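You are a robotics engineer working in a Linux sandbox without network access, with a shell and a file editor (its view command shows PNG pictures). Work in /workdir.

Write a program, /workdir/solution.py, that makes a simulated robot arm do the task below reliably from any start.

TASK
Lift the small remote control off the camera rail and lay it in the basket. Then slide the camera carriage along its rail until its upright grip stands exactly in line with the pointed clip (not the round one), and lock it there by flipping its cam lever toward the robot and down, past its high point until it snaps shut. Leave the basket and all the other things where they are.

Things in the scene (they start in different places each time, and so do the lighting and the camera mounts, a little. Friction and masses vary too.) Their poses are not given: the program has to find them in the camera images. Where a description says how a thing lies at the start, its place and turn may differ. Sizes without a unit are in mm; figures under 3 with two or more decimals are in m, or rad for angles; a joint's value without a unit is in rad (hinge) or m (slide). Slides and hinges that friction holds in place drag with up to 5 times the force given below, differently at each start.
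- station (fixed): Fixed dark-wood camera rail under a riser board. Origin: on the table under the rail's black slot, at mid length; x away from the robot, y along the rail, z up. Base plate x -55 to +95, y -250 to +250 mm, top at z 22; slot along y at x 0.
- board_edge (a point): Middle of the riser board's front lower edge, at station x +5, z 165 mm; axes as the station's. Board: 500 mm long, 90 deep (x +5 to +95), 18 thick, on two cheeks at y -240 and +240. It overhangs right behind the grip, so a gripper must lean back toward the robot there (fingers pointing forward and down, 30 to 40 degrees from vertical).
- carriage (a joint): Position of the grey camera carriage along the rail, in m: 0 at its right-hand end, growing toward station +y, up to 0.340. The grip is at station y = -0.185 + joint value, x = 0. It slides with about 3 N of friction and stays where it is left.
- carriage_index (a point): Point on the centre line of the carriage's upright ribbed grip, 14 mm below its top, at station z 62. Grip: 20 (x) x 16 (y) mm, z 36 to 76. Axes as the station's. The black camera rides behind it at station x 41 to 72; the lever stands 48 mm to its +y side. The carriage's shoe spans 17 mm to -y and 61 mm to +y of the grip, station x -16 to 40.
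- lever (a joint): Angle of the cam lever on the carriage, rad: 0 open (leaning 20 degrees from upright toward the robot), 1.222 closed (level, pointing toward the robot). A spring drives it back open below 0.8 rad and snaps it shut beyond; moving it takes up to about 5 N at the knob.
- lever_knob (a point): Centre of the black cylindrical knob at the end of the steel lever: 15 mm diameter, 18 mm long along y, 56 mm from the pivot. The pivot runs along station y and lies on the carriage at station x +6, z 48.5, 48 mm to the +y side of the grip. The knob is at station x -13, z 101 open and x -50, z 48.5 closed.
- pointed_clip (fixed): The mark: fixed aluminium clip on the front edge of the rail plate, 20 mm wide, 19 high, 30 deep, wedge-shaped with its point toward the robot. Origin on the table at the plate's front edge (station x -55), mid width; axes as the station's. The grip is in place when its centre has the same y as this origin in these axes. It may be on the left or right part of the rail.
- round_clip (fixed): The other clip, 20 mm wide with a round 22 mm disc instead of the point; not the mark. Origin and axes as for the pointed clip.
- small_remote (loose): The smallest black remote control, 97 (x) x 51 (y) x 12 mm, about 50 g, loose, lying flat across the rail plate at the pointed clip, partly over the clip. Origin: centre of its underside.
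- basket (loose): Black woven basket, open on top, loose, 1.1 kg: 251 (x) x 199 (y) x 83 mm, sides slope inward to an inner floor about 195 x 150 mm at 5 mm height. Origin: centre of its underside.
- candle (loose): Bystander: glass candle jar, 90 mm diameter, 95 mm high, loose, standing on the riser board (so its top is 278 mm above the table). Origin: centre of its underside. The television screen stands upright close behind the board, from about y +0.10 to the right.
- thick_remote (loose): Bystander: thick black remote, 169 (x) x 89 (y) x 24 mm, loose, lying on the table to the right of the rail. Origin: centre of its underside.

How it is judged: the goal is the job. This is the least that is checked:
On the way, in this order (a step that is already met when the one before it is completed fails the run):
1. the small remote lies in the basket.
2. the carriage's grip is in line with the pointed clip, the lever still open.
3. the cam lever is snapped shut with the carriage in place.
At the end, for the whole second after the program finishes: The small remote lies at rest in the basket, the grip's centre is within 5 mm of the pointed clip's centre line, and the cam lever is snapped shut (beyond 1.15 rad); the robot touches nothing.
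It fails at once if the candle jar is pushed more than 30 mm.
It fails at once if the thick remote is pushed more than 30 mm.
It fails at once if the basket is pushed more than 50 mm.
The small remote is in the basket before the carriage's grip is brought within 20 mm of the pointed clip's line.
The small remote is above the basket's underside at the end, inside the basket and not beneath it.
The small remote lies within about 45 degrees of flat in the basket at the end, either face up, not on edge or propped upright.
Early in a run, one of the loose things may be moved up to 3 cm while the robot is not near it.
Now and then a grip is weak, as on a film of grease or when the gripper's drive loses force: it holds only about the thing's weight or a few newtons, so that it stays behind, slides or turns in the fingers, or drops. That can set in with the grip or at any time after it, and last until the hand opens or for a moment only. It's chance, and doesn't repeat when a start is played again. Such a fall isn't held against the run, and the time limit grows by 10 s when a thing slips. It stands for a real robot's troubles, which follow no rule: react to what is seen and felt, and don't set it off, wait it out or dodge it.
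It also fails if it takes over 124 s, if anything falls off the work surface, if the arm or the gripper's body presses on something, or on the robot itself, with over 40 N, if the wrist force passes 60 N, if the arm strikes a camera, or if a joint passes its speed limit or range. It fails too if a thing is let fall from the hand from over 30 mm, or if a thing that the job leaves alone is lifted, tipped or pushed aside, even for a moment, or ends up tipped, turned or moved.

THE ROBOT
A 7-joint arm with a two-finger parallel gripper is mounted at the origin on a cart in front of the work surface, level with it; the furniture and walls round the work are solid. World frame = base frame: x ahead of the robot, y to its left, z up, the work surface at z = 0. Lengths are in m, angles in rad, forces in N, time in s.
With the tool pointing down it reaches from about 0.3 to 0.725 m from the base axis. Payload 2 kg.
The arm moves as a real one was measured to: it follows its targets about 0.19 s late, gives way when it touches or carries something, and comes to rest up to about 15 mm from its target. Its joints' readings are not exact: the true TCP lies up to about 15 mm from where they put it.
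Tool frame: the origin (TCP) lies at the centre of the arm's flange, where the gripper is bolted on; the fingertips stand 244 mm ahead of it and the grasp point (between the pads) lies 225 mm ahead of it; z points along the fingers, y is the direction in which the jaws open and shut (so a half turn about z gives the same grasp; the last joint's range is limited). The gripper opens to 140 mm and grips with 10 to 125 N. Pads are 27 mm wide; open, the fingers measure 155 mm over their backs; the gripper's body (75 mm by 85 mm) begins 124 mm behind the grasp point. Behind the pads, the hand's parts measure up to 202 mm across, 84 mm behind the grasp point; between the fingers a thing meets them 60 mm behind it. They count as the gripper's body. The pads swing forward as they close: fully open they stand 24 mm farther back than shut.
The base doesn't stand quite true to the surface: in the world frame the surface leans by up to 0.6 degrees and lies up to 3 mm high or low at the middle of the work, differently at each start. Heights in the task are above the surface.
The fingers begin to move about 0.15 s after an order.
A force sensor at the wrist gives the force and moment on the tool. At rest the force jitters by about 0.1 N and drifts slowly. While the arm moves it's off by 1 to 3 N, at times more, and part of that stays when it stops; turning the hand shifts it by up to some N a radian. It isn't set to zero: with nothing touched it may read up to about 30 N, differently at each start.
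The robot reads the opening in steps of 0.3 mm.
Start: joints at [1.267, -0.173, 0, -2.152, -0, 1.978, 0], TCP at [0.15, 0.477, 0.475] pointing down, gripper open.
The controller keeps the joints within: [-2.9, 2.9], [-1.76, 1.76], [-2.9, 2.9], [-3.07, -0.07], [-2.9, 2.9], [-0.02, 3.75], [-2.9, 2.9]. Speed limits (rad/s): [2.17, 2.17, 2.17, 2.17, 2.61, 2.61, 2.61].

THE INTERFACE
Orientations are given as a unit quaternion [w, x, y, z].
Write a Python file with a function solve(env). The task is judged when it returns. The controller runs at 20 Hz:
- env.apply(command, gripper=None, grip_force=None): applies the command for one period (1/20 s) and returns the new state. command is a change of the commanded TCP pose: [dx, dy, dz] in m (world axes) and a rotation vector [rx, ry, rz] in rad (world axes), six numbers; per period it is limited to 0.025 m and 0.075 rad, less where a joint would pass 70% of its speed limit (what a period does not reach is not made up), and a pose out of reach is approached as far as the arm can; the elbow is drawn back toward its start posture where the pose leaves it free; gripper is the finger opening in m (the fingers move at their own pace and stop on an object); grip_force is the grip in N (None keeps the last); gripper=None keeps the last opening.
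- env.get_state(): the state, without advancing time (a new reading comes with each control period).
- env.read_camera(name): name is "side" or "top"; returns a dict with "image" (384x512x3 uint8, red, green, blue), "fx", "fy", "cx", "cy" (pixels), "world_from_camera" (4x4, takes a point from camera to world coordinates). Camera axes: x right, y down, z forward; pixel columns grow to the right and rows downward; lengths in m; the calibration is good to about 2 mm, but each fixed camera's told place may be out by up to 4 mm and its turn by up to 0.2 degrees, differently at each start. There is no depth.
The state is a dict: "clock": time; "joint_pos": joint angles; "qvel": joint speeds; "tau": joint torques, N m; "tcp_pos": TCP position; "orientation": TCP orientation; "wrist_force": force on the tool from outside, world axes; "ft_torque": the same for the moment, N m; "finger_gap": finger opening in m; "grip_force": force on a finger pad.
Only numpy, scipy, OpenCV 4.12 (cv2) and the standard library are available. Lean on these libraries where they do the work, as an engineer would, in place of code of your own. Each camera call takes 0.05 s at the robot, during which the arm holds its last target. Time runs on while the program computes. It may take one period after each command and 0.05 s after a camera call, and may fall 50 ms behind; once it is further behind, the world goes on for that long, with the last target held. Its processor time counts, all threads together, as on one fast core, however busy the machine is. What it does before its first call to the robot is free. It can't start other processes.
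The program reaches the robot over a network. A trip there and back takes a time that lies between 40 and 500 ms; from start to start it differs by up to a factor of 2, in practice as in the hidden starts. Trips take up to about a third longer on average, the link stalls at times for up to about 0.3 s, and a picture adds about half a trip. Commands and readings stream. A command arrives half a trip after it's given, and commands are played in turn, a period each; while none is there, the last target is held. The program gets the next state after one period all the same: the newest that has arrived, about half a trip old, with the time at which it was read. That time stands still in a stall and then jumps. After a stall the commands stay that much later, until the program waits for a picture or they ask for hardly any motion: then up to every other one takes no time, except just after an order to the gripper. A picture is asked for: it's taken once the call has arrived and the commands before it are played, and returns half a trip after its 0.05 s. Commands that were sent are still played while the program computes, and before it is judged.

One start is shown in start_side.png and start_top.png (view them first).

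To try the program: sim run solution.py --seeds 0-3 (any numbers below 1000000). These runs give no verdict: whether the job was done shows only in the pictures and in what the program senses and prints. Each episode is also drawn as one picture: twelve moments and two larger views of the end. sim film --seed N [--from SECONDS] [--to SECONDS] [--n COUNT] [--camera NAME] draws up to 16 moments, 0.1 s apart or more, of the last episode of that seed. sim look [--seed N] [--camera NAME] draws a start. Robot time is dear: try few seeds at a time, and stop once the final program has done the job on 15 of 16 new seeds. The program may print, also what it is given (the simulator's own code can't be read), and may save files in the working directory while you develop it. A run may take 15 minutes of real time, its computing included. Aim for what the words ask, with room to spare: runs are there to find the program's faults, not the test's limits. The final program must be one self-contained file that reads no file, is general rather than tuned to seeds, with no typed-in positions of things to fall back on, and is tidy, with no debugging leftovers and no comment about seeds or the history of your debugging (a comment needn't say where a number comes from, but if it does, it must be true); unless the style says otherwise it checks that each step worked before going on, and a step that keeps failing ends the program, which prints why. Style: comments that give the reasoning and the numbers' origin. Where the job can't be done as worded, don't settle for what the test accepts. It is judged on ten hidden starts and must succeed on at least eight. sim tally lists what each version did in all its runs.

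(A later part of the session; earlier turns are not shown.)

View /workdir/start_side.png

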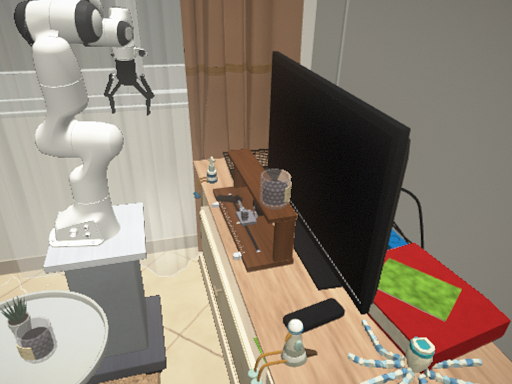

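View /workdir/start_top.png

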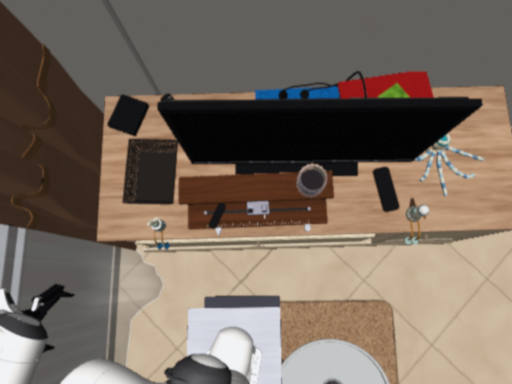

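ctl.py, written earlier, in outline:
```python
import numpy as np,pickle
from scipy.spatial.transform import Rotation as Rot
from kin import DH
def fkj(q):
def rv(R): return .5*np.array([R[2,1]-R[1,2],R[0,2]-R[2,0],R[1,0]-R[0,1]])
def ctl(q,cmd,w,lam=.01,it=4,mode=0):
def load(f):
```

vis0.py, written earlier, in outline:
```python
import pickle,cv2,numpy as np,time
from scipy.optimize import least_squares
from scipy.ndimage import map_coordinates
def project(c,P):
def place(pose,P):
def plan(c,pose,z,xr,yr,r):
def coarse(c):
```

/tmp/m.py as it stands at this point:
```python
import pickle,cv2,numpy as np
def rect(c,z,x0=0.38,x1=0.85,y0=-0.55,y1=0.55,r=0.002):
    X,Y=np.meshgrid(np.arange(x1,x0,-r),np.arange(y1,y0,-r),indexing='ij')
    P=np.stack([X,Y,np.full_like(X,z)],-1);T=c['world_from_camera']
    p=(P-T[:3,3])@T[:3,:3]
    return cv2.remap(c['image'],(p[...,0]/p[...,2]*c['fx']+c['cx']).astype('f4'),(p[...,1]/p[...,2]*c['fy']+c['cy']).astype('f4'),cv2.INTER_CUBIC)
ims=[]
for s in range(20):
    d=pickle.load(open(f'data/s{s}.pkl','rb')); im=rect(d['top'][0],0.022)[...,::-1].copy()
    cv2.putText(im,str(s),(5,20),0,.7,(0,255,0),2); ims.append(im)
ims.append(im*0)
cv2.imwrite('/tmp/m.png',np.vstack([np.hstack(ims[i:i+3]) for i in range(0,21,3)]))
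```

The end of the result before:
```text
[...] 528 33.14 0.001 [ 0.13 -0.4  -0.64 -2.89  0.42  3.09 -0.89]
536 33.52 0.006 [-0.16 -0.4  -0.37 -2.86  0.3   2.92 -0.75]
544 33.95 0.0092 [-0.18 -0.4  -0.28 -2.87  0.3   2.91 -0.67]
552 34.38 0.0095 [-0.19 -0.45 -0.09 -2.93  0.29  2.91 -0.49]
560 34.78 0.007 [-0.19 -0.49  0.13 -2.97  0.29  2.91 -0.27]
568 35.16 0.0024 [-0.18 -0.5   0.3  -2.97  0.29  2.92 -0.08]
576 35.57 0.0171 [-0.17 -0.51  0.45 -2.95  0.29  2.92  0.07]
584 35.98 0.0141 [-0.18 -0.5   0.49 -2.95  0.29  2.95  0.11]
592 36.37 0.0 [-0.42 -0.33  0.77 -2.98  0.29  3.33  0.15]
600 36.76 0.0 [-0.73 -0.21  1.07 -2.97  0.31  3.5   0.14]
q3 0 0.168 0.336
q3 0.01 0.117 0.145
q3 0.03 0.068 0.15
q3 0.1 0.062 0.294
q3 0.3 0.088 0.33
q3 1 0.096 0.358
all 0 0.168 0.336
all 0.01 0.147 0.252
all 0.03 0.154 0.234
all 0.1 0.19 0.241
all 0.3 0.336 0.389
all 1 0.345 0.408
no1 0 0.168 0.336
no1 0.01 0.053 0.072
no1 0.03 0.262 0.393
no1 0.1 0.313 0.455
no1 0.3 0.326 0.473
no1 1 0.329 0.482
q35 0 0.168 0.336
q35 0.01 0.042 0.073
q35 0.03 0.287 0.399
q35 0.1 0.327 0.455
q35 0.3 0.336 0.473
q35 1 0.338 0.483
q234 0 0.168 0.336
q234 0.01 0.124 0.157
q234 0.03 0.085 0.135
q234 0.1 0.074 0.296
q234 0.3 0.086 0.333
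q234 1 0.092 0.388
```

```bash
cd /workdir; cat > /tmp/f.py <<'E'
import sys; sys.path.insert(0,'/workdir')
from ctl import *
from scipy.optimize import least_squares
from scipy.signal import lfilter
np.set_printoptions(suppress=True,linewidth=200,precision=4)
C,Q,t=load('data/exp1.pkl')
def res(x,it):
    o=roll(C,x[:7]*.01,lam=x[7],it=it)-Q0;o=lfilter([.25],[1,-.75],o,axis=0)+Q0
    return (o[:-6]-Q[6:]).ravel()
for it in (1,3):
  r=least_squares(res,[0,.5,1,.5,1,.5,0,.01],args=(it,),loss='soft_l1',f_scale=.02,diff_step=None,max_nfev=25);print(it,r.x,np.sqrt((r.fun**2).mean()))
E
time python3 /tmp/f.py
```

```text
1 [ 0.0514  6.0525  3.0627 51.5115  7.888   8.5918  0.6844 -0.0038] 0.04394480503736375
3 [ 0.0127 -0.8501  2.3349 64.4332 10.0732  7.0245 -0.1269  0.0106] 0.03183452496737578

real	1m6.549s
user	1m10.900s
sys	0m0.100s
```

```bash
cd /workdir; cat > /tmp/plan.py <<'E'
import sys; sys.path.insert(0,'/workdir')
from ctl import *
from vis0 import place
from multiprocessing import Pool
np.set_printoptions(suppress=True,linewidth=200,precision=2)
MODELS=[dict(w=np.array([0,0,1,0,1,0,0])*.01,lam=.01,it=3),dict(w=np.array([0.0127,-0.85,2.33,64.4,10.07,7.02,-0.127])*.01,lam=.01,it=3)]
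def ori(t,yaw): return Rot.from_euler('z',yaw)*Rot.from_euler('y',-np.radians(t))*Rot.from_euler('x',np.pi)
Z=np.array([0,0,.244])
def run(a):
    seed,tr,tg,tl,te=a;g=np.random.default_rng(seed)
    S=np.array([g.uniform(.47,.515),g.uniform(-.185,-.06),g.uniform(-.085,.085)]);side=seed%2
    ym=g.uniform(.115,.15) if side else g.uniform(-.18,-.14);yr=S[2]+np.radians(g.uniform(-32,2));yc=g.uniform(-.05,-.02)
    P=lambda x,y,z:place(S,np.array([x,y,z]));Y=S[2]
    W=[('via',P(-.04,.3,.22),25,Y,.25,5),('over',P(-.04,ym,.14),tr,yr,.2,10),('pre',P(-.02,ym,.06),tr,yr,.08,30),('down',P(-.02,ym,.025),tr,yr,.02,30),('lift',P(-.03,ym,.135),tr,yr,.08,10),
      ('carry',P(-.03,.28,.15),20,Y,.15,0),('bask',np.array([.6,.35,.15]),15,.3,.15,10),('in',np.array([.6,.35,.03]),15,.3,.08,30),('out',np.array([.6,.35,.16]),15,.3,.15,30),('back',P(-.03,.28,.17),20,Y,.2,0),
      ('gover',P(-.03,yc,.14),tg,Y,.2,10),('gpre',P(-.022,yc,.095),tg,Y,.08,40),('grip',P(0,yc,.055),tg,Y,.05,30),('slide',P(0,ym,.055),tg,Y,.05,60),('gout',P(-.035,ym,.125),tg,Y,.06,10),
      ('lpre',P(.005,ym+.048,.125),tl,Y,.06,40),('hook',P(.015,ym+.048,.108),tl,Y,.03,10),('pull',P(-.035,ym+.048,.065),te,Y,.03,20),('away',P(-.04,ym+.048,.13),te,Y,.08,0)]
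    out=[]
    for m in MODELS:
        q=Q0.copy();o=[]
        for n,t1,t,yaw,v,h in W:
            T,_=fkj(q);R0=Rot.from_matrix(T[:3,:3]);t0=T[:3,3]+R0.apply(Z);w=(ori(t,yaw)*R0.inv()).as_rotvec()
            N=int(max(np.linalg.norm(t1-t0)/v,np.linalg.norm(w)/.5)*1.57*20)+2
            al=np.r_[.5-.5*np.cos(np.pi*np.arange(N+1)/N),[1]*h];R=Rot.from_rotvec(w*al[:,None])*R0;p=t0+al[:,None]*(t1-t0)-R.apply(Z)
            C=np.c_[np.diff(p,axis=0),(R[1:]*R[:-1].inv()).as_rotvec()];ms=0;m4=0;tv=0
            for c in C: q1,sc=ctl(q,c,**m);tv+=abs(q1-q);q=q1;ms=max(ms,sc);m4=min(m4,q[3])
            T,J=fkj(q);o.append([ms,m4,abs(q[4]),tv[4],tv[2],q[5],np.linalg.svd(J)[1][-1],1e3*np.linalg.norm(T[:3,3]-p[-1])])
        out.append(o)
    return [w[0] for w in W],np.array(out)
if __name__=='__main__':
  with Pool(4) as pool:
    for cfg in eval(sys.argv[1]):
        r=pool.map(run,[(s,*cfg) for s in range(16)]);print(cfg,' speed q4 |q5| travel5 travel3 q6 sigma lost   (right | left)')
        for i,n in enumerate(r[0][0]):
            s=''
            for side in (0,1):
                A=np.vstack([x[1][:,i] for x in r[side::2]]);mx=A.max(0);mn=A.min(0);s+='%5.2f %5.2f %4.2f %4.2f %4.2f %4.2f %5.3f %4.1f | '%(mx[0],mn[1],mx[2],mx[3],mx[4],mx[5],mn[6],mx[7])
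            if n not in('via','bask','in','out','back'):print('%6s'%n,s)
E
OMP_NUM_THREADS=1 python3 /tmp/plan.py "[(12,20,35,20),(20,25,35,25),(30,30,38,25),(35,35,40,30)]"
```

```text
(12, 20, 35, 20)  speed q4 |q5| travel5 travel3 q6 sigma lost   (right | left)
  over  0.29 -2.84 0.28 0.53 0.94 2.50 0.101  0.0 |  0.20 -2.82 0.30 0.14 0.29 2.49 0.194  0.0 | 
   pre  0.23 -2.59 0.39 0.46 0.40 2.74 0.102  0.0 |  0.16 -2.76 0.30 0.11 0.13 2.75 0.168  0.0 | 
  down  0.06 -2.60 0.43 0.20 0.30 2.84 0.109  0.0 |  0.04 -2.77 0.35 0.06 0.10 2.86 0.150  0.0 | 
  lift  0.14 -2.60 0.20 0.27 0.11 2.52 0.197  0.0 |  0.15 -2.77 0.22 0.15 0.06 2.52 0.204  0.0 | 
 carry  0.20 -2.84 0.24 0.24 0.77 2.67 0.152  0.0 |  0.16 -2.85 0.31 0.08 0.24 2.66 0.177  0.0 | 
 gover  0.30 -2.85 0.31 0.31 0.67 2.69 0.130  0.0 |  0.30 -2.87 0.30 0.26 0.66 2.69 0.141  0.0 | 
  gpre  0.19 -2.84 0.33 0.31 0.21 2.86 0.101  0.0 |  0.17 -2.81 0.22 0.33 0.22 2.86 0.102  0.0 | 
  grip  0.20 -2.84 0.58 0.36 0.23 3.00 0.069  0.0 |  0.22 -2.81 0.52 0.39 0.16 3.00 0.063  0.0 | 
 slide  0.13 -2.79 0.64 0.42 0.45 2.90 0.080  0.0 |  0.13 -2.87 0.35 0.54 0.57 3.02 0.090  0.0 | 
  gout  0.16 -2.72 0.45 0.34 0.12 2.71 0.157  0.0 |  0.17 -2.93 0.18 0.20 0.08 2.76 0.162  0.0 | 
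  lpre  0.40 -2.90 1.12 0.73 0.34 3.16 0.048  0.0 |  0.43 -3.07 0.66 0.48 0.60 3.25 0.051  4.0 | 
  hook  0.30 -2.90 1.24 0.21 0.29 3.23 0.034  0.0 |  0.28 -3.07 0.70 0.10 0.27 3.32 0.041  0.0 | 
  pull  0.23 -2.87 0.58 0.70 0.60 2.93 0.087  0.0 |  0.22 -3.05 0.36 0.40 0.64 2.98 0.082  0.0 | 
  away  0.15 -2.82 0.42 0.21 0.13 2.71 0.164  0.0 |  0.19 -2.98 0.21 0.16 0.14 2.74 0.158  0.0 | 
(20, 25, 35, 25)  speed q4 |q5| travel5 travel3 q6 sigma lost   (right | left)
  over  0.30 -2.88 0.40 0.61 1.03 2.70 0.076  0.0 |  0.22 -2.88 0.47 0.10 0.24 2.68 0.166  0.0 | 
   pre  1.08 -2.74 0.73 0.97 0.68 2.98 0.053  0.3 |  0.19 -2.89 0.63 0.21 0.18 2.98 0.102  0.0 | 
  down  0.22 -2.74 0.84 0.63 0.47 3.09 0.038  0.0 |  0.08 -2.87 0.83 0.25 0.18 3.10 0.051  0.0 | 
  lift  0.42 -2.74 0.41 0.73 0.31 2.74 0.154  0.0 |  0.24 -2.89 0.41 0.49 0.21 2.72 0.167  0.0 | 
 carry  0.22 -2.87 0.29 0.28 0.88 2.66 0.146  0.0 |  0.20 -2.87 0.31 0.14 0.20 2.66 0.177  0.0 | 
 gover  0.32 -2.91 0.42 0.33 0.76 2.82 0.109  0.0 |  0.30 -2.91 0.39 0.28 0.71 2.82 0.125  0.0 | 
  gpre  0.26 -2.92 0.46 0.43 0.28 3.00 0.064  0.0 |  0.20 -2.90 0.30 0.41 0.24 3.01 0.072  0.0 | 
  grip  0.42 -2.92 0.93 0.65 0.44 3.16 0.023  0.0 |  0.44 -2.90 0.87 0.69 0.45 3.16 0.023  0.0 | 
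 slide  0.23 -2.87 0.95 0.70 0.98 3.06 0.029  0.0 |  0.26 -2.95 0.63 0.94 1.48 3.18 0.028  0.0 | 
  gout  0.46 -2.80 0.63 0.53 0.70 2.84 0.113  0.0 |  0.35 -3.02 0.44 0.39 0.46 2.90 0.134  0.0 | 
  lpre  0.30 -2.91 1.12 0.56 0.23 3.17 0.050  0.0 |  0.36 -3.07 0.67 0.38 0.53 3.25 0.053  3.9 | 
  hook  0.29 -2.91 1.24 0.18 0.28 3.24 0.036  0.0 |  0.27 -3.07 0.67 0.09 0.26 3.32 0.043  0.0 | 
  pull  0.14 -2.90 0.85 0.39 0.46 3.08 0.055  0.0 |  0.13 -3.07 0.65 0.17 0.46 3.14 0.051  0.0 | 
  away  0.28 -2.90 0.61 0.36 0.29 2.83 0.135  0.0 |  0.30 -3.07 0.53 0.27 0.30 2.88 0.130  0.0 | 
(30, 30, 38, 25)  speed q4 |q5| travel5 travel3 q6 sigma lost   (right | left)
  over  0.33 -2.96 0.56 0.67 1.15 2.97 0.061  0.0 |  0.32 -3.03 0.73 0.33 0.19 2.94 0.112  0.0 | 
   pre  0.89 -2.89 0.44 0.66 0.93 3.32 0.030  0.0 |  0.91 -3.03 1.42 0.76 0.92 3.34 0.028  0.0 | 
  down  0.18 -2.87 0.45 0.27 0.45 3.47 0.049  0.0 |  0.52 -3.00 1.84 0.96 1.05 3.47 0.014  1.3 | 
  lift  1.34 -2.88 0.56 0.75 1.22 3.01 0.053  1.7 |  1.04 -3.03 0.87 1.20 1.71 3.00 0.108  0.6 | 
 carry  0.33 -2.96 0.25 0.36 1.41 2.67 0.142  0.0 |  0.33 -3.02 0.49 0.45 0.22 2.66 0.174  0.0 | 
 gover  0.35 -2.99 0.55 0.34 0.84 2.96 0.097  0.0 |  0.33 -2.97 0.52 0.30 0.79 2.96 0.110  0.0 | 
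  gpre  0.35 -3.00 0.41 0.42 0.31 3.16 0.052  0.0 |  0.30 -2.97 0.35 0.41 0.28 3.17 0.056  0.0 | 
  grip  0.57 -3.00 0.43 0.40 0.68 3.33 0.031  0.0 |  0.55 -2.97 0.44 0.29 0.66 3.33 0.027  0.0 | 
 slide  0.18 -2.94 0.24 0.54 0.68 3.22 0.046  0.0 |  0.78 -3.02 1.62 1.87 2.66 3.44 0.016  1.5 | 
  gout  0.49 -2.88 0.21 0.17 0.85 2.96 0.073  0.0 |  1.21 -3.07 2.53 0.96 0.85 3.61 0.078 16.6 | 
  lpre  0.27 -2.95 0.53 0.32 0.22 3.26 0.056  0.0 |  0.55 -3.07 1.71 0.82 0.44 3.59 0.051 26.3 | 
  hook  0.23 -2.95 0.51 0.04 0.24 3.34 0.053  0.0 |  0.19 -3.07 1.51 0.20 0.23 3.57 0.049 10.8 | 
  pull  0.16 -2.93 0.57 0.18 0.60 3.08 0.032  0.0 |  0.29 -3.07 2.41 0.99 0.99 3.59 0.063  2.4 | 
  away  0.50 -2.90 0.33 0.36 0.59 2.83 0.075  0.0 |  0.40 -3.06 2.75 0.48 0.51 3.69 0.069  0.0 | 
(35, 35, 40, 30)  speed q4 |q5| travel5 travel3 q6 sigma lost   (right | left)
  over  0.38 -3.02 0.75 0.64 1.25 3.14 0.069  0.0 |  0.42 -3.07 0.89 0.51 0.32 3.11 0.075 13.6 | 
   pre  0.55 -2.96 0.35 0.48 0.70 3.52 0.050  0.0 |  1.09 -3.07 1.90 1.09 1.24 3.53 0.032  2.9 | 
  down  0.15 -2.94 0.39 0.43 0.37 3.66 0.066  0.0 |  0.30 -3.06 2.15 0.64 0.65 3.72 0.058  0.1 | 
  lift  0.62 -2.95 0.64 0.61 1.20 3.18 0.057  0.0 |  0.69 -3.07 1.15 1.01 1.25 3.17 0.076 11.9 | 
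 carry  0.41 -3.02 0.27 0.44 1.56 2.67 0.134  0.0 |  0.44 -3.06 0.55 0.75 0.37 2.67 0.165  0.0 | 
 gover  0.44 -3.06 0.71 0.38 0.98 3.11 0.092  0.0 |  0.41 -3.04 0.69 0.36 0.88 3.11 0.096  0.0 | 
  gpre  0.37 -3.07 0.68 0.35 0.32 3.35 0.056  0.0 |  0.38 -3.03 0.65 0.37 0.32 3.36 0.058  0.0 | 
  grip  0.54 -3.07 0.63 0.34 0.71 3.56 0.034  0.0 |  0.65 -3.03 0.56 0.34 0.81 3.56 0.033  0.0 | 
 slide  0.24 -2.97 1.48 0.90 0.53 3.69 0.048  0.0 |  0.23 -3.07 0.84 1.42 1.23 3.58 0.020  3.5 | 
  gout  0.34 -2.71 2.05 0.67 0.64 3.68 0.069  0.0 |  1.08 -3.07 1.94 1.59 1.34 3.56 0.037 46.8 | 
  lpre  0.31 -2.77 1.53 0.59 0.20 3.63 0.049  0.0 |  0.50 -3.07 1.50 0.73 0.22 3.61 0.040 36.9 | 
  hook  0.17 -2.78 1.35 0.21 0.17 3.63 0.054  0.0 |  0.21 -3.07 1.31 0.27 0.17 3.61 0.049 22.1 | 
  pull  0.15 -2.78 1.89 0.59 0.10 3.53 0.038  0.0 |  0.23 -3.07 1.90 0.82 0.42 3.51 0.018 37.1 | 
  away  0.53 -2.77 2.40 0.56 0.61 3.66 0.075  0.0 |  0.74 -3.07 2.43 0.73 0.35 3.64 0.084 27.8 |
```

```bash
cd /workdir; cat > per.py <<'E'
import cv2
import numpy as np
from scipy.ndimage import map_coordinates, uniform_filter1d
from scipy.optimize import least_squares
from scipy.spatial.transform import Rotation
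from scipy.special import ndtr

PLATE_TOP = 0.022
PLATE_FRONT = -0.055
HALF_RAIL = 0.250
BOARD_FRONT, BOARD_BACK, BOARD_UNDER, BOARD_TOP = 0.005, 0.095, 0.165, 0.183
SHOE_TOP, SHOE_RIGHT, SHOE_LEFT = 0.036, -0.017, 0.061
REMOTE_LENGTH, REMOTE_WIDTH, REMOTE_THICK = 0.097, 0.029, 0.012
BASKET_HEIGHT = 0.083
BASKET_RIM = (0.232, 0.176)
PAD_WIDTH, PAD_THICK = 0.027, 0.0075


class Failure(Exception):
    """A step could not be done; the message says why."""


def transform(shift, rotvec):
    matrix = np.eye(4)
    matrix[:3, :3] = Rotation.from_rotvec(rotvec).as_matrix()
    matrix[:3, 3] = shift
    return matrix


class View:
    """A picture and the pose of its camera in the frame we work in."""

    def __init__(self, shot, pose):
        self.shot, self.pose = shot, pose
        self.image = shot["image"].astype(np.float32)

    def moved(self, matrix):
        return View(self.shot, matrix @ self.pose)

    def project(self, points, pose=None):
        pose = self.pose if pose is None else pose
        p = (np.asarray(points) - pose[:3, 3]) @ pose[:3, :3]
        s = self.shot
        return p[..., :2] / p[..., 2:] * (s["fx"], s["fy"]) + (s["cx"], s["cy"])

    def plan(self, xs, ys, z):
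        """The picture resampled on a level grid: rows along x, columns along y."""
        uv = self.project(np.stack(np.broadcast_arrays(xs[:, None], ys, z), -1))
        return cv2.remap(self.image, uv.astype(np.float32), None, cv2.INTER_LINEAR,
                         borderMode=cv2.BORDER_REPLICATE)


def lookup(image, uv):
    return map_coordinates(image, [uv[..., 1], uv[..., 0]], order=1, mode="nearest")


def fit_edges(view, edges, motion, prior):
    points = np.vstack([np.linspace(a, b, n) for a, b, _, n in edges])
    outward = np.vstack([[o] * n for _, _, o, n in edges])
    along = np.vstack([[np.subtract(b, a)] * n for a, b, _, n in edges])
    grey = view.image[..., :2].mean(-1)
    params = np.zeros(len(prior))
    for reach in (5, 3, 2.5):
        pose = motion(params) @ view.pose
        uv = view.project(points, pose)
        tangent = view.project(points + 0.01 * along, pose) - uv
        normal = tangent[:, ::-1] * (1, -1) / np.linalg.norm(tangent, axis=1)[:, None]
        normal *= np.sign(np.sum(normal * (view.project(points + 1e-3 * outward, pose) - uv), 1))[:, None]
        steps = np.arange(-reach, reach + 0.01, 0.25)
        profile = lookup(grey, uv[:, None] + normal[:, None] * steps[:, None])
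        rise = np.clip(np.diff(profile), 0, None) ** 2
        found = uv + normal * (rise @ (steps[1:] - 0.125) / (rise.sum(1) + 1e-9))[:, None]
        clear = profile[:, -1] - profile[:, 0] > 30

        def misfit(p):
            return np.sum((view.project(points, motion(p) @ view.pose) - found) * normal, 1) * clear

        params = least_squares(lambda p: np.r_[misfit(p), 0.3 * p / prior], params,
                               loss="cauchy", f_scale=0.4, x_scale=prior).x
    agreeing = np.mean(clear & (np.abs(misfit(params)) < 1.0))
    fit_edges.dbg=(params,agreeing,[np.median(x).round(2) for x in np.split(misfit(params),np.cumsum([e[3] for e in edges])[:-1])])
    if agreeing < 0.6:
        raise Failure("the rail's outline does not match the picture")
    return view.moved(motion(params))


def find_station(top):
    xs, ys = np.arange(0.3, 0.8, 0.003), np.arange(-0.55, 0.45, 0.003)
    red, green, blue = cv2.split(top.plan(xs, ys, PLATE_TOP))
    wood = ((red > 1.45 * green) & (red > 1.7 * blue) & (red > 45)).astype(np.uint8)
    wood = cv2.morphologyEx(wood, cv2.MORPH_OPEN, np.ones((3, 3)))
    wood = cv2.morphologyEx(wood, cv2.MORPH_CLOSE, np.ones((7, 7)))
    count, labels, stats, _ = cv2.connectedComponentsWithStats(wood)
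    if count < 2:
        raise Failure("the rail is not in the picture")
    rows, cols = np.nonzero(labels == 1 + np.argmax(stats[1:, cv2.CC_STAT_AREA]))
    blob = np.c_[xs[rows], ys[cols]]
    box = cv2.boxPoints(cv2.minAreaRect(blob.astype(np.float32)))
    long_side = max(box[1] - box[0], box[2] - box[1], key=np.linalg.norm)
    yaw = np.arctan(-long_side[0] / long_side[1])
    turn = transform(0, (0, 0, -yaw))
    x, y = turn[:2, :2] @ blob.T
    front = np.percentile(x, 0.5)
    ends = y[x < front + 0.04]
    rough = transform((PLATE_FRONT - front, -(ends.min() + ends.max()) / 2, 0), np.zeros(3)) @ turn
    edges = [((PLATE_FRONT, -0.24, 0), (PLATE_FRONT, 0.24, 0), (-1, 0, 0), 40)]
    for side in (-1, 1):
        y = side * HALF_RAIL
        edges += [((-0.048, y, PLATE_TOP), (0.015, y, PLATE_TOP), (0, side, 0), 10),
                  ((0.012, y, BOARD_TOP), (0.060, y, BOARD_TOP), (0, side, 0), 6)]
    return fit_edges(top.moved(rough), edges, lambda p: transform((p[0], p[1], 0), (0, 0, p[2])),
                     np.array([0.02, 0.02, 0.05]))


def register_side(side):
    edges = [((PLATE_FRONT, -0.24, 0), (PLATE_FRONT, 0.24, 0), (-1, 0, 0), 30),
             ((-0.048, HALF_RAIL, PLATE_TOP), (0.010, HALF_RAIL, PLATE_TOP), (0, 1, 0), 15),
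             ((-0.048, -HALF_RAIL, 0), (0.085, -HALF_RAIL, 0), (0, -1, 0), 15)]
    return fit_edges(side, edges, lambda p: transform(p[:3], p[3:]),
                     np.array([0.005, 0.005, 0.005, 0.007, 0.003, 0.003]))


def match_shape(score, cell, size, corner, rim, yaws):
    """Best place and turn of a rounded rectangle that scores high inside and low around."""
    half = int((np.hypot(*size) / 2 + rim) / cell) + 1
    x, y = np.mgrid[-half:half + 1, -half:half + 1] * cell
    padded = cv2.copyMakeBorder(score.astype(np.float32), *[half] * 4, cv2.BORDER_CONSTANT)
    best = (-np.inf,)
    for yaw in yaws:
        c, s = np.cos(yaw), np.sin(yaw)
        a = np.abs(c * x + s * y) - size[0] / 2 + corner
        b = np.abs(c * y - s * x) - size[1] / 2 + corner
        outside = np.hypot(a.clip(0), b.clip(0)) + np.maximum(a, b).clip(None, 0) - corner
        inner = np.clip(0.5 - outside / cell, 0, 1)
        ring = np.clip(0.5 - (outside - rim) / cell, 0, 1) - inner
        kernel = (inner / inner.sum() - ring / ring.sum()).astype(np.float32) / 2
        _, peak, _, (col, row) = cv2.minMaxLoc(cv2.matchTemplate(padded, kernel, cv2.TM_CCORR))
        best = max(best, (peak, row, col, yaw))
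    return best


def wood_level(top):
    return np.median(top.plan(np.arange(-0.04, -0.01, 0.004), np.arange(-0.24, 0.24, 0.004), PLATE_TOP)[..., 0])


def blackness(top, plan):
    """+1 for black things, -1 for anything as bright in red as the rail's wood."""
    return np.clip((0.68 - plan[..., 0] / wood_level(top)) / 0.2, -1, 1)


def find_basket(top):
    cell = 0.004
    xs, ys = np.arange(-0.12, 0.40, cell), np.arange(HALF_RAIL - 0.02, 0.80, cell)
    plan = top.plan(xs, ys, BASKET_HEIGHT)
    score = np.clip(3 * (1.25 - plan[..., 0] / wood_level(top)), -1, 1)
    quality, row, col, yaw = match_shape(score, cell, BASKET_RIM, 0.005, 0.02, np.radians(np.arange(-45, 46, 3)))
    return np.array([xs[row], ys[col]]), yaw, quality


def behind_board(top, xs, ys, z):
    eye = top.pose[:3, 3]
    k = (eye[2] - BOARD_UNDER) / (eye[2] - z)
    x, y = eye[0] + k * (xs - eye[0]), eye[1] + k * (ys - eye[1])
    return (x[:, None] > BOARD_FRONT - 0.003) & (np.abs(y) < HALF_RAIL + 0.003)


def find_remote(top, xr=(-0.12, 0.09), yr=(-0.28, 0.28), z=PLATE_TOP + 0.008):
    centre, yaws = None, np.radians(np.arange(-90, 90, 10))
    for cell in (0.004, 0.001):
        xs, ys = np.arange(*xr, cell), np.arange(*yr, cell)
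        score = blackness(top, top.plan(xs, ys, z)) * ~behind_board(top, xs, ys, z)
        quality, row, col, yaw = match_shape(score, cell, (REMOTE_LENGTH, REMOTE_WIDTH), 0.012, 0.010, yaws)
        centre = np.array([xs[row], ys[col]])
        xr, yr = (centre[0] - 0.07, centre[0] + 0.07), (centre[1] - 0.07, centre[1] + 0.07)
        yaws = yaw + np.radians(np.arange(-7.5, 8, 1.5))
    return centre, yaw, quality


def centroid(ys, profile, near, half):
    for _ in range(3):
        inside = np.abs(ys - near) < half
        weight = np.clip(profile[inside] - 0.2 * profile[inside].max(), 0, None)
        near = weight @ ys[inside] / weight.sum()
    return near


def find_clips(top):
    xs, ys = np.arange(-0.084, -0.059, 0.001), np.arange(-0.22, 0.22, 0.0005)
    red, _, blue = cv2.split(top.plan(xs + 0.001, ys, 0.014))
    metal = blue - np.median(blue / red) * red
    profile = metal[8:].mean(0)
    clips = []
    for half in (ys < 0, ys > 0):
        y = centroid(ys, profile, ys[np.argmax(uniform_filter1d(profile, 30) * half)], 0.018)
        patch = metal[:, np.abs(ys - y) < 0.016]
        clips.append((patch[6:14].sum() / patch[17:].sum(), y, patch.max(), patch.sum()/patch.max()/2))
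    return sorted(clips)


def find_carriage(top):
    ys = np.arange(-0.24, 0.24, 0.0005)
    blue = top.plan(np.arange(0.016, 0.027, 0.002), ys, SHOE_TOP - 0.003)[..., 2].mean(0)
    width = SHOE_LEFT - SHOE_RIGHT
    middle = ys[np.argmax(uniform_filter1d(blue, round(width / 0.0005)))]
    rise = np.gradient(blue)
    right = centroid(ys, rise, middle - width / 2, 0.008)
    left = centroid(ys, -rise, middle + width / 2, 0.008)
    y = (right - SHOE_RIGHT + left - SHOE_LEFT) / 2
    strip = top.plan(np.arange(-0.028, -0.020, 0.001), ys, PLATE_TOP + 0.002)[..., 2].mean(0)
    pointer = centroid(ys, strip - np.median(strip), y, 0.010)
    return y, left - right, pointer


def finger_corners(length):
    return np.array([(sx * PAD_WIDTH / 2, sy * (PAD_THICK + 0.1 * back), -back)
                     for back in (0, length) for sx in (-1, 1) for sy in (-1, 1)])


def coverage(outline, pixels, blur):
    side = np.roll(outline, -1, 0) - outline
    inward = side[:, ::-1] * (-1, 1) / np.linalg.norm(side, axis=1)[:, None]
    depth = np.einsum("pek,ek->pe", pixels[:, None] - outline, inward)
    return ndtr(depth.min(1) / blur)


def find_fingertips(pairs, tip, turn, search):
    corners = turn.apply(finger_corners(0.06))
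    steps = np.arange(-search, search + 1e-4, 0.002)
    shifts = np.stack(np.meshgrid(steps, steps, steps), -1).reshape(-1, 3)
    votes, parts = 0, []
    for now, empty, blur in pairs:
        image, ground = now.image[..., 0], empty.image[..., 0]
        uv = now.project(tip)
        u, v = uv.astype(int)
        window = np.s_[max(v - 25, 0):v + 25, max(u - 25, 0):u + 25]
        ground = ground * np.median(image[window] / (ground[window] + 1e-3))
        black = np.percentile(image[window][image[window] < ground[window] - 20], 20)
        outline = now.project(tip + corners).astype(np.float32)
        order = cv2.convexHull(outline, returnPoints=False).ravel()
        pixels = np.stack(np.meshgrid(np.arange(-14, 15), np.arange(-14, 15)), -1).reshape(-1, 2)
        axis = now.project(tip - turn.apply((0, 0, 0.035))) - uv
        near = coverage(outline[order] - uv, pixels, 1.0) > ndtr(-3.5)
        pixels = pixels[near & (pixels @ axis < axis @ axis)]
        inside = coverage(outline[order] - uv, pixels, blur)
        evidence = np.clip((np.abs(image - ground) - np.abs(image - black)) / 40, -1, 1)
        evidence[image > ground + 15] = 0
        kernel = np.zeros((29, 29), np.float32)
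        kernel[pixels[:, 1] + 14, pixels[:, 0] + 14] = 2 * inside - 1
        votes = votes + lookup(cv2.filter2D(evidence, -1, kernel / len(pixels)), now.project(tip + shifts))
        parts.append((now, image, ground, black, order, pixels, blur))
    start = shifts[np.argmax(votes)]

    def misfit(shift):
        terms = []
        for view, image, ground, black, order, pixels, blur in parts:
            at = pixels + np.round(view.project(tip + start)).astype(int)
            inside = coverage(view.project(tip + shift + corners)[order], at, blur)
            seen, behind = image[at[:, 1], at[:, 0]], ground[at[:, 1], at[:, 0]]
            terms.append((behind + inside * (black - behind) - seen) * (seen < behind + 15))
        return np.concatenate(terms)

    fit = least_squares(misfit, start, loss="soft_l1", f_scale=8.0, x_scale=0.001)
    find_fingertips.dbg=(start,[p[3] for p in parts],np.sqrt(np.mean(fit.fun**2)),np.sqrt(np.diag(np.linalg.inv(fit.jac.T@fit.jac)))*8e3)
    return fit.x, votes.max() / len(pairs)
E
cat > /tmp/t.py <<'E'
import sys; sys.path.insert(0,'/workdir')
from per import *
import pickle,time
np.set_printoptions(suppress=True,linewidth=200,precision=1)
for s in range(20):
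    d=pickle.load(open(f'data/s{s}.pkl','rb'));c=d['top'][0];t=time.process_time()
    top=find_station(View(c,c['world_from_camera']));a=fit_edges.dbg[1];W=top.pose@np.linalg.inv(c['world_from_camera'])
    c2=d['side'][0];side=register_side(View(c2,W@c2['world_from_camera']));g=fit_edges.dbg
    b=find_basket(top);r=find_remote(top);cl=find_clips(top);ca=find_carriage(top)
    print(s,'%.2f'%a,g[0]*1e3,'%.2f'%g[1],np.array(g[2]),'B',b[0]*1e3,'%.0f %.2f'%(np.degrees(b[1]),b[2]),'R',r[0]*1e3,'%.0f %.2f'%(np.degrees(r[1]),r[2]),'C',np.array(ca)*1e3,(np.array(cl)*[100,1e3,1,1]).ravel(),'%.2f'%(time.process_time()-t))
S,L,I=pickle.load(open('data/exp1.pkl','rb'))
c=I[0][1];top=find_station(View(c,c['world_from_camera']));W=top.pose@np.linalg.inv(c['world_from_camera']);side=register_side(View(I[0][2],W@I[0][2]['world_from_camera']))
for n,a,b,s in I[1:]:
    if s['finger_gap']>.01: continue
    R=Rotation.from_matrix(W[:3,:3])*Rotation.from_quat(s['orientation'],scalar_first=True);tip=W[:3,:3]@s['tcp_pos']+W[:3,3]+R.apply([0,0,.244]);t=time.process_time()
    o,q=find_fingertips([(View(a,top.pose),top,.9),(View(b,side.pose),side,.5)],tip,R,.024);print(n,tip*1e3,o*1e3,q,find_fingertips.dbg,time.process_time()-t)
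E
python3 /tmp/t.py
```

```text
0 0.97 [ 3.7 -1.7 -1.1  2.5 -0.2 -1.1] 0.90 [ 0.  0. -0.] B [ 64. 446.] 12 0.92 R [ -26. -149.] -7 0.76 C [-30.6  78.1 -30.6] [  86.4  143.1  101.3  468.1  139.6 -150.7   51.2  206.6] 0.12
1 0.96 [-9.   1.3  6.4  4.3 -0.9  2.4] 0.93 [-0.  0.  0.] B [144. 382.] 12 0.92 R [ -13. -183.] -28 0.73 C [-16.9  78.  -16.9] [  54.8 -179.7   96.   336.3   85.7  126.9   94.9  416.1] 0.11
2 0.99 [ 1.8 -1.6 -2.2  0.6  1.1 -3.7] 0.95 [0. 0. 0.] B [ 92. 494.] 6 0.93 R [ -14. -162.] -4 0.74 C [-55.3  78.2 -56.2] [  83.5  136.8   97.2  449.9  116.  -160.2   91.3  312.5] 0.10
3 0.97 [-4.1 -1.2  5.1 12.1  2.1  5.7] 0.93 [0. 0. 0.] B [156. 442.] 15 0.89 R [ -16. -173.] -24 0.79 C [-28.4  78.1 -28.5] [  58.4 -176.8   94.3  335.8   81.5  127.9   96.9  440.4] 0.11
4 0.99 [-4.3  1.7  1.8  6.4 -1.  -2.8] 0.95 [ 0.  0. -0.] B [ 96. 462.] 9 0.91 R [ -14. -156.] -6 0.69 C [-50.6  79.  -50.8] [  70.9 -164.8   88.9  328.6   84.6  126.1   92.8  430.8] 0.10
5 1.00 [-0.3  0.2 -0.7 -0.7  0.4 -1.2] 0.97 [-0. -0.  0.] B [ 88. 474.] 12 0.93 R [-10. 132.] -22 0.72 C [-59.4  78.3 -59.8] [  49.9  125.9   96.3  329.6   82.9 -150.2   98.1  435.3] 0.10
6 1.00 [-6.  -5.6 -2.7  3.9 -0.6  6.5] 0.95 [-0. -0.  0.] B [108. 474.] 12 0.93 R [-11. 139.] -32 0.70 C [-40.4  78.2 -40.7] [  51.4  133.8   86.2  323.3   92.  -177.1   87.8  504.6] 0.11
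7 0.97 [ 0.2 -3.  -1.3 -0.2  1.6  3.3] 0.90 [ 0. -0. -0.] B [ 84. 442.] -3 0.89 R [ -19. -166.] -3 0.77 C [-36.9  78.6 -37.7] [  81.5  141.2   93.7  440.1  248.1 -166.3   73.9  209.7] 0.10
8 0.97 [-3.6 -1.6  1.2  7.6 -0.2  3.2] 0.90 [ 0.  0. -0.] B [132. 402.] -9 0.94 R [-24. 131.] -25 0.81 C [-39.8  78.3 -39.9] [  58.3  126.3   98.2  354.1   85.2 -166.2   97.4  486.6] 0.10
9 1.00 [ 7.  -1.8  1.5  9.2 -0.7  0.7] 0.93 [-0.  0.  0.] B [164. 474.] 12 0.92 R [-13. 150.] -23 0.74 C [-56.8  79.1 -57.3] [  53.8  142.2   83.6  331.8   87.2 -167.8   87.2  439.8] 0.10
10 1.00 [ 1.3 -2.7 -2.8  1.4 -0.6 -0.1] 0.95 [ 0. -0.  0.] B [ 96. 478.] 9 0.92 R [ -14. -147.] -30 0.75 C [-30.   77.9 -30.3] [  54.8 -151.6  106.3  380.3   86.6  118.9  106.7  474. ] 0.10
11 0.96 [-7.1 -2.4 -0.9 11.5  1.  -0.1] 0.95 [ 0. -0.  0.] B [ 80. 458.] 6 0.95 R [-22. 137.] -13 0.75 C [-53.1  77.2 -53.1] [ 100.7 -159.8   95.3  519.8  370.6  144.2   72.6  151.8] 0.11
12 0.97 [ 1.3 -1.5  0.4 12.3  1.8 -1.5] 0.90 [ 0. -0. -0.] B [128. 426.] 0 0.87 R [ -22. -156.] -18 0.81 C [-50.   77.6 -50.5] [  82.9  121.9  102.7  467.   130.8 -156.6   90.2  280. ] 0.11
13 0.97 [ 6.4 -0.3  1.4  2.6 -1.7  1. ] 0.90 [0. 0. 0.] B [124. 490.] 12 0.88 R [ -19. -146.] -18 0.75 C [-55.1  77.8 -55.3] [  75.  -152.2   89.8  339.6   80.6  143.3   93.7  429.5] 0.11
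14 0.99 [-3.5 -1.3  7.9  7.5  1.   3.8] 0.95 [-0.  0.  0.] B [156. 458.] 6 0.93 R [-14. 129.] -25 0.74 C [-59.3  79.4 -59.9] [  58.4  131.2  104.   323.4   86.6 -163.7  105.1  474.2] 0.11
15 1.00 [-0.9  1.7  4.1  1.3 -0.4  0.9] 0.98 [ 0. -0.  0.] B [104. 442.] 15 0.92 R [-10. 111.] -22 0.71 C [-24.4  78.3 -23.7] [  55.   118.7   79.8  314.5   86.4 -150.9   82.6  446.8] 0.10
16 0.99 [-6.8 -3.9 -1.6 11.8  0.4  1.2] 0.95 [0. 0. 0.] B [ 96. 430.] 0 0.89 R [ -15. -149.] -15 0.71 C [-34.3  78.7 -33.9] [  66.1 -157.6   89.6  338.3   82.6  115.8   91.   446. ] 0.10
17 1.00 [-2.3  1.6  4.   1.3  1.2  0.2] 0.97 [-0.  0. -0.] B [100. 478.] 15 0.90 R [-12. 132.] -16 0.70 C [-21.6  78.2 -22.2] [  50.2  126.2   98.2  328.1   93.6 -179.8   96.   413.7] 0.10
18 1.00 [ 1.5 -2.7 -1.6  2.9  1.2 -0.7] 0.93 [-0.  0. -0.] B [ 96. 406.] 18 0.92 R [-12. 138.] -12 0.69 C [-35.1  79.2 -35.4] [  60.   131.5  107.8  330.7   86.1 -175.9  108.1  455.8] 0.11
19 0.99 [-0.4  0.9  3.   1.8  1.6 -0.4] 0.97 [ 0. -0.  0.] B [ 72. 414.] 15 0.92 R [-16. 139.] -20 0.71 C [-31.1  78.1 -30.7] [  58.4  136.    94.4  310.3   85.8 -152.2   98.   466.2] 0.10
closed [-24.6 135.7  34.4] [-0.2 -1.1 -4.2] 0.59455854 (array([ 0.,  0., -0.]), [np.float32(45.0), np.float32(22.0)], np.float64(8.764081239977136), array([0.2, 0.6, 0.4])) 0.04559553399999983
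t38 [-23.9 -97.4  89.6] [-1.3  6.2 -6.1] 0.77113324 (array([-0.,  0., -0.]), [np.float32(14.0), np.float32(22.0)], np.float64(8.504839997278072), array([0.2, 0.3, 0.3])) 0.04263100899999994
t38l [ -3.5 183.7  91. ] [-2.1 -4.7 -3.9] 0.7439783 (array([-0., -0., -0.]), [np.float32(14.0), np.float32(22.0)], np.float64(12.89028956114437), array([0.1, 0.3, 0.2])) 0.04311717100000001
```

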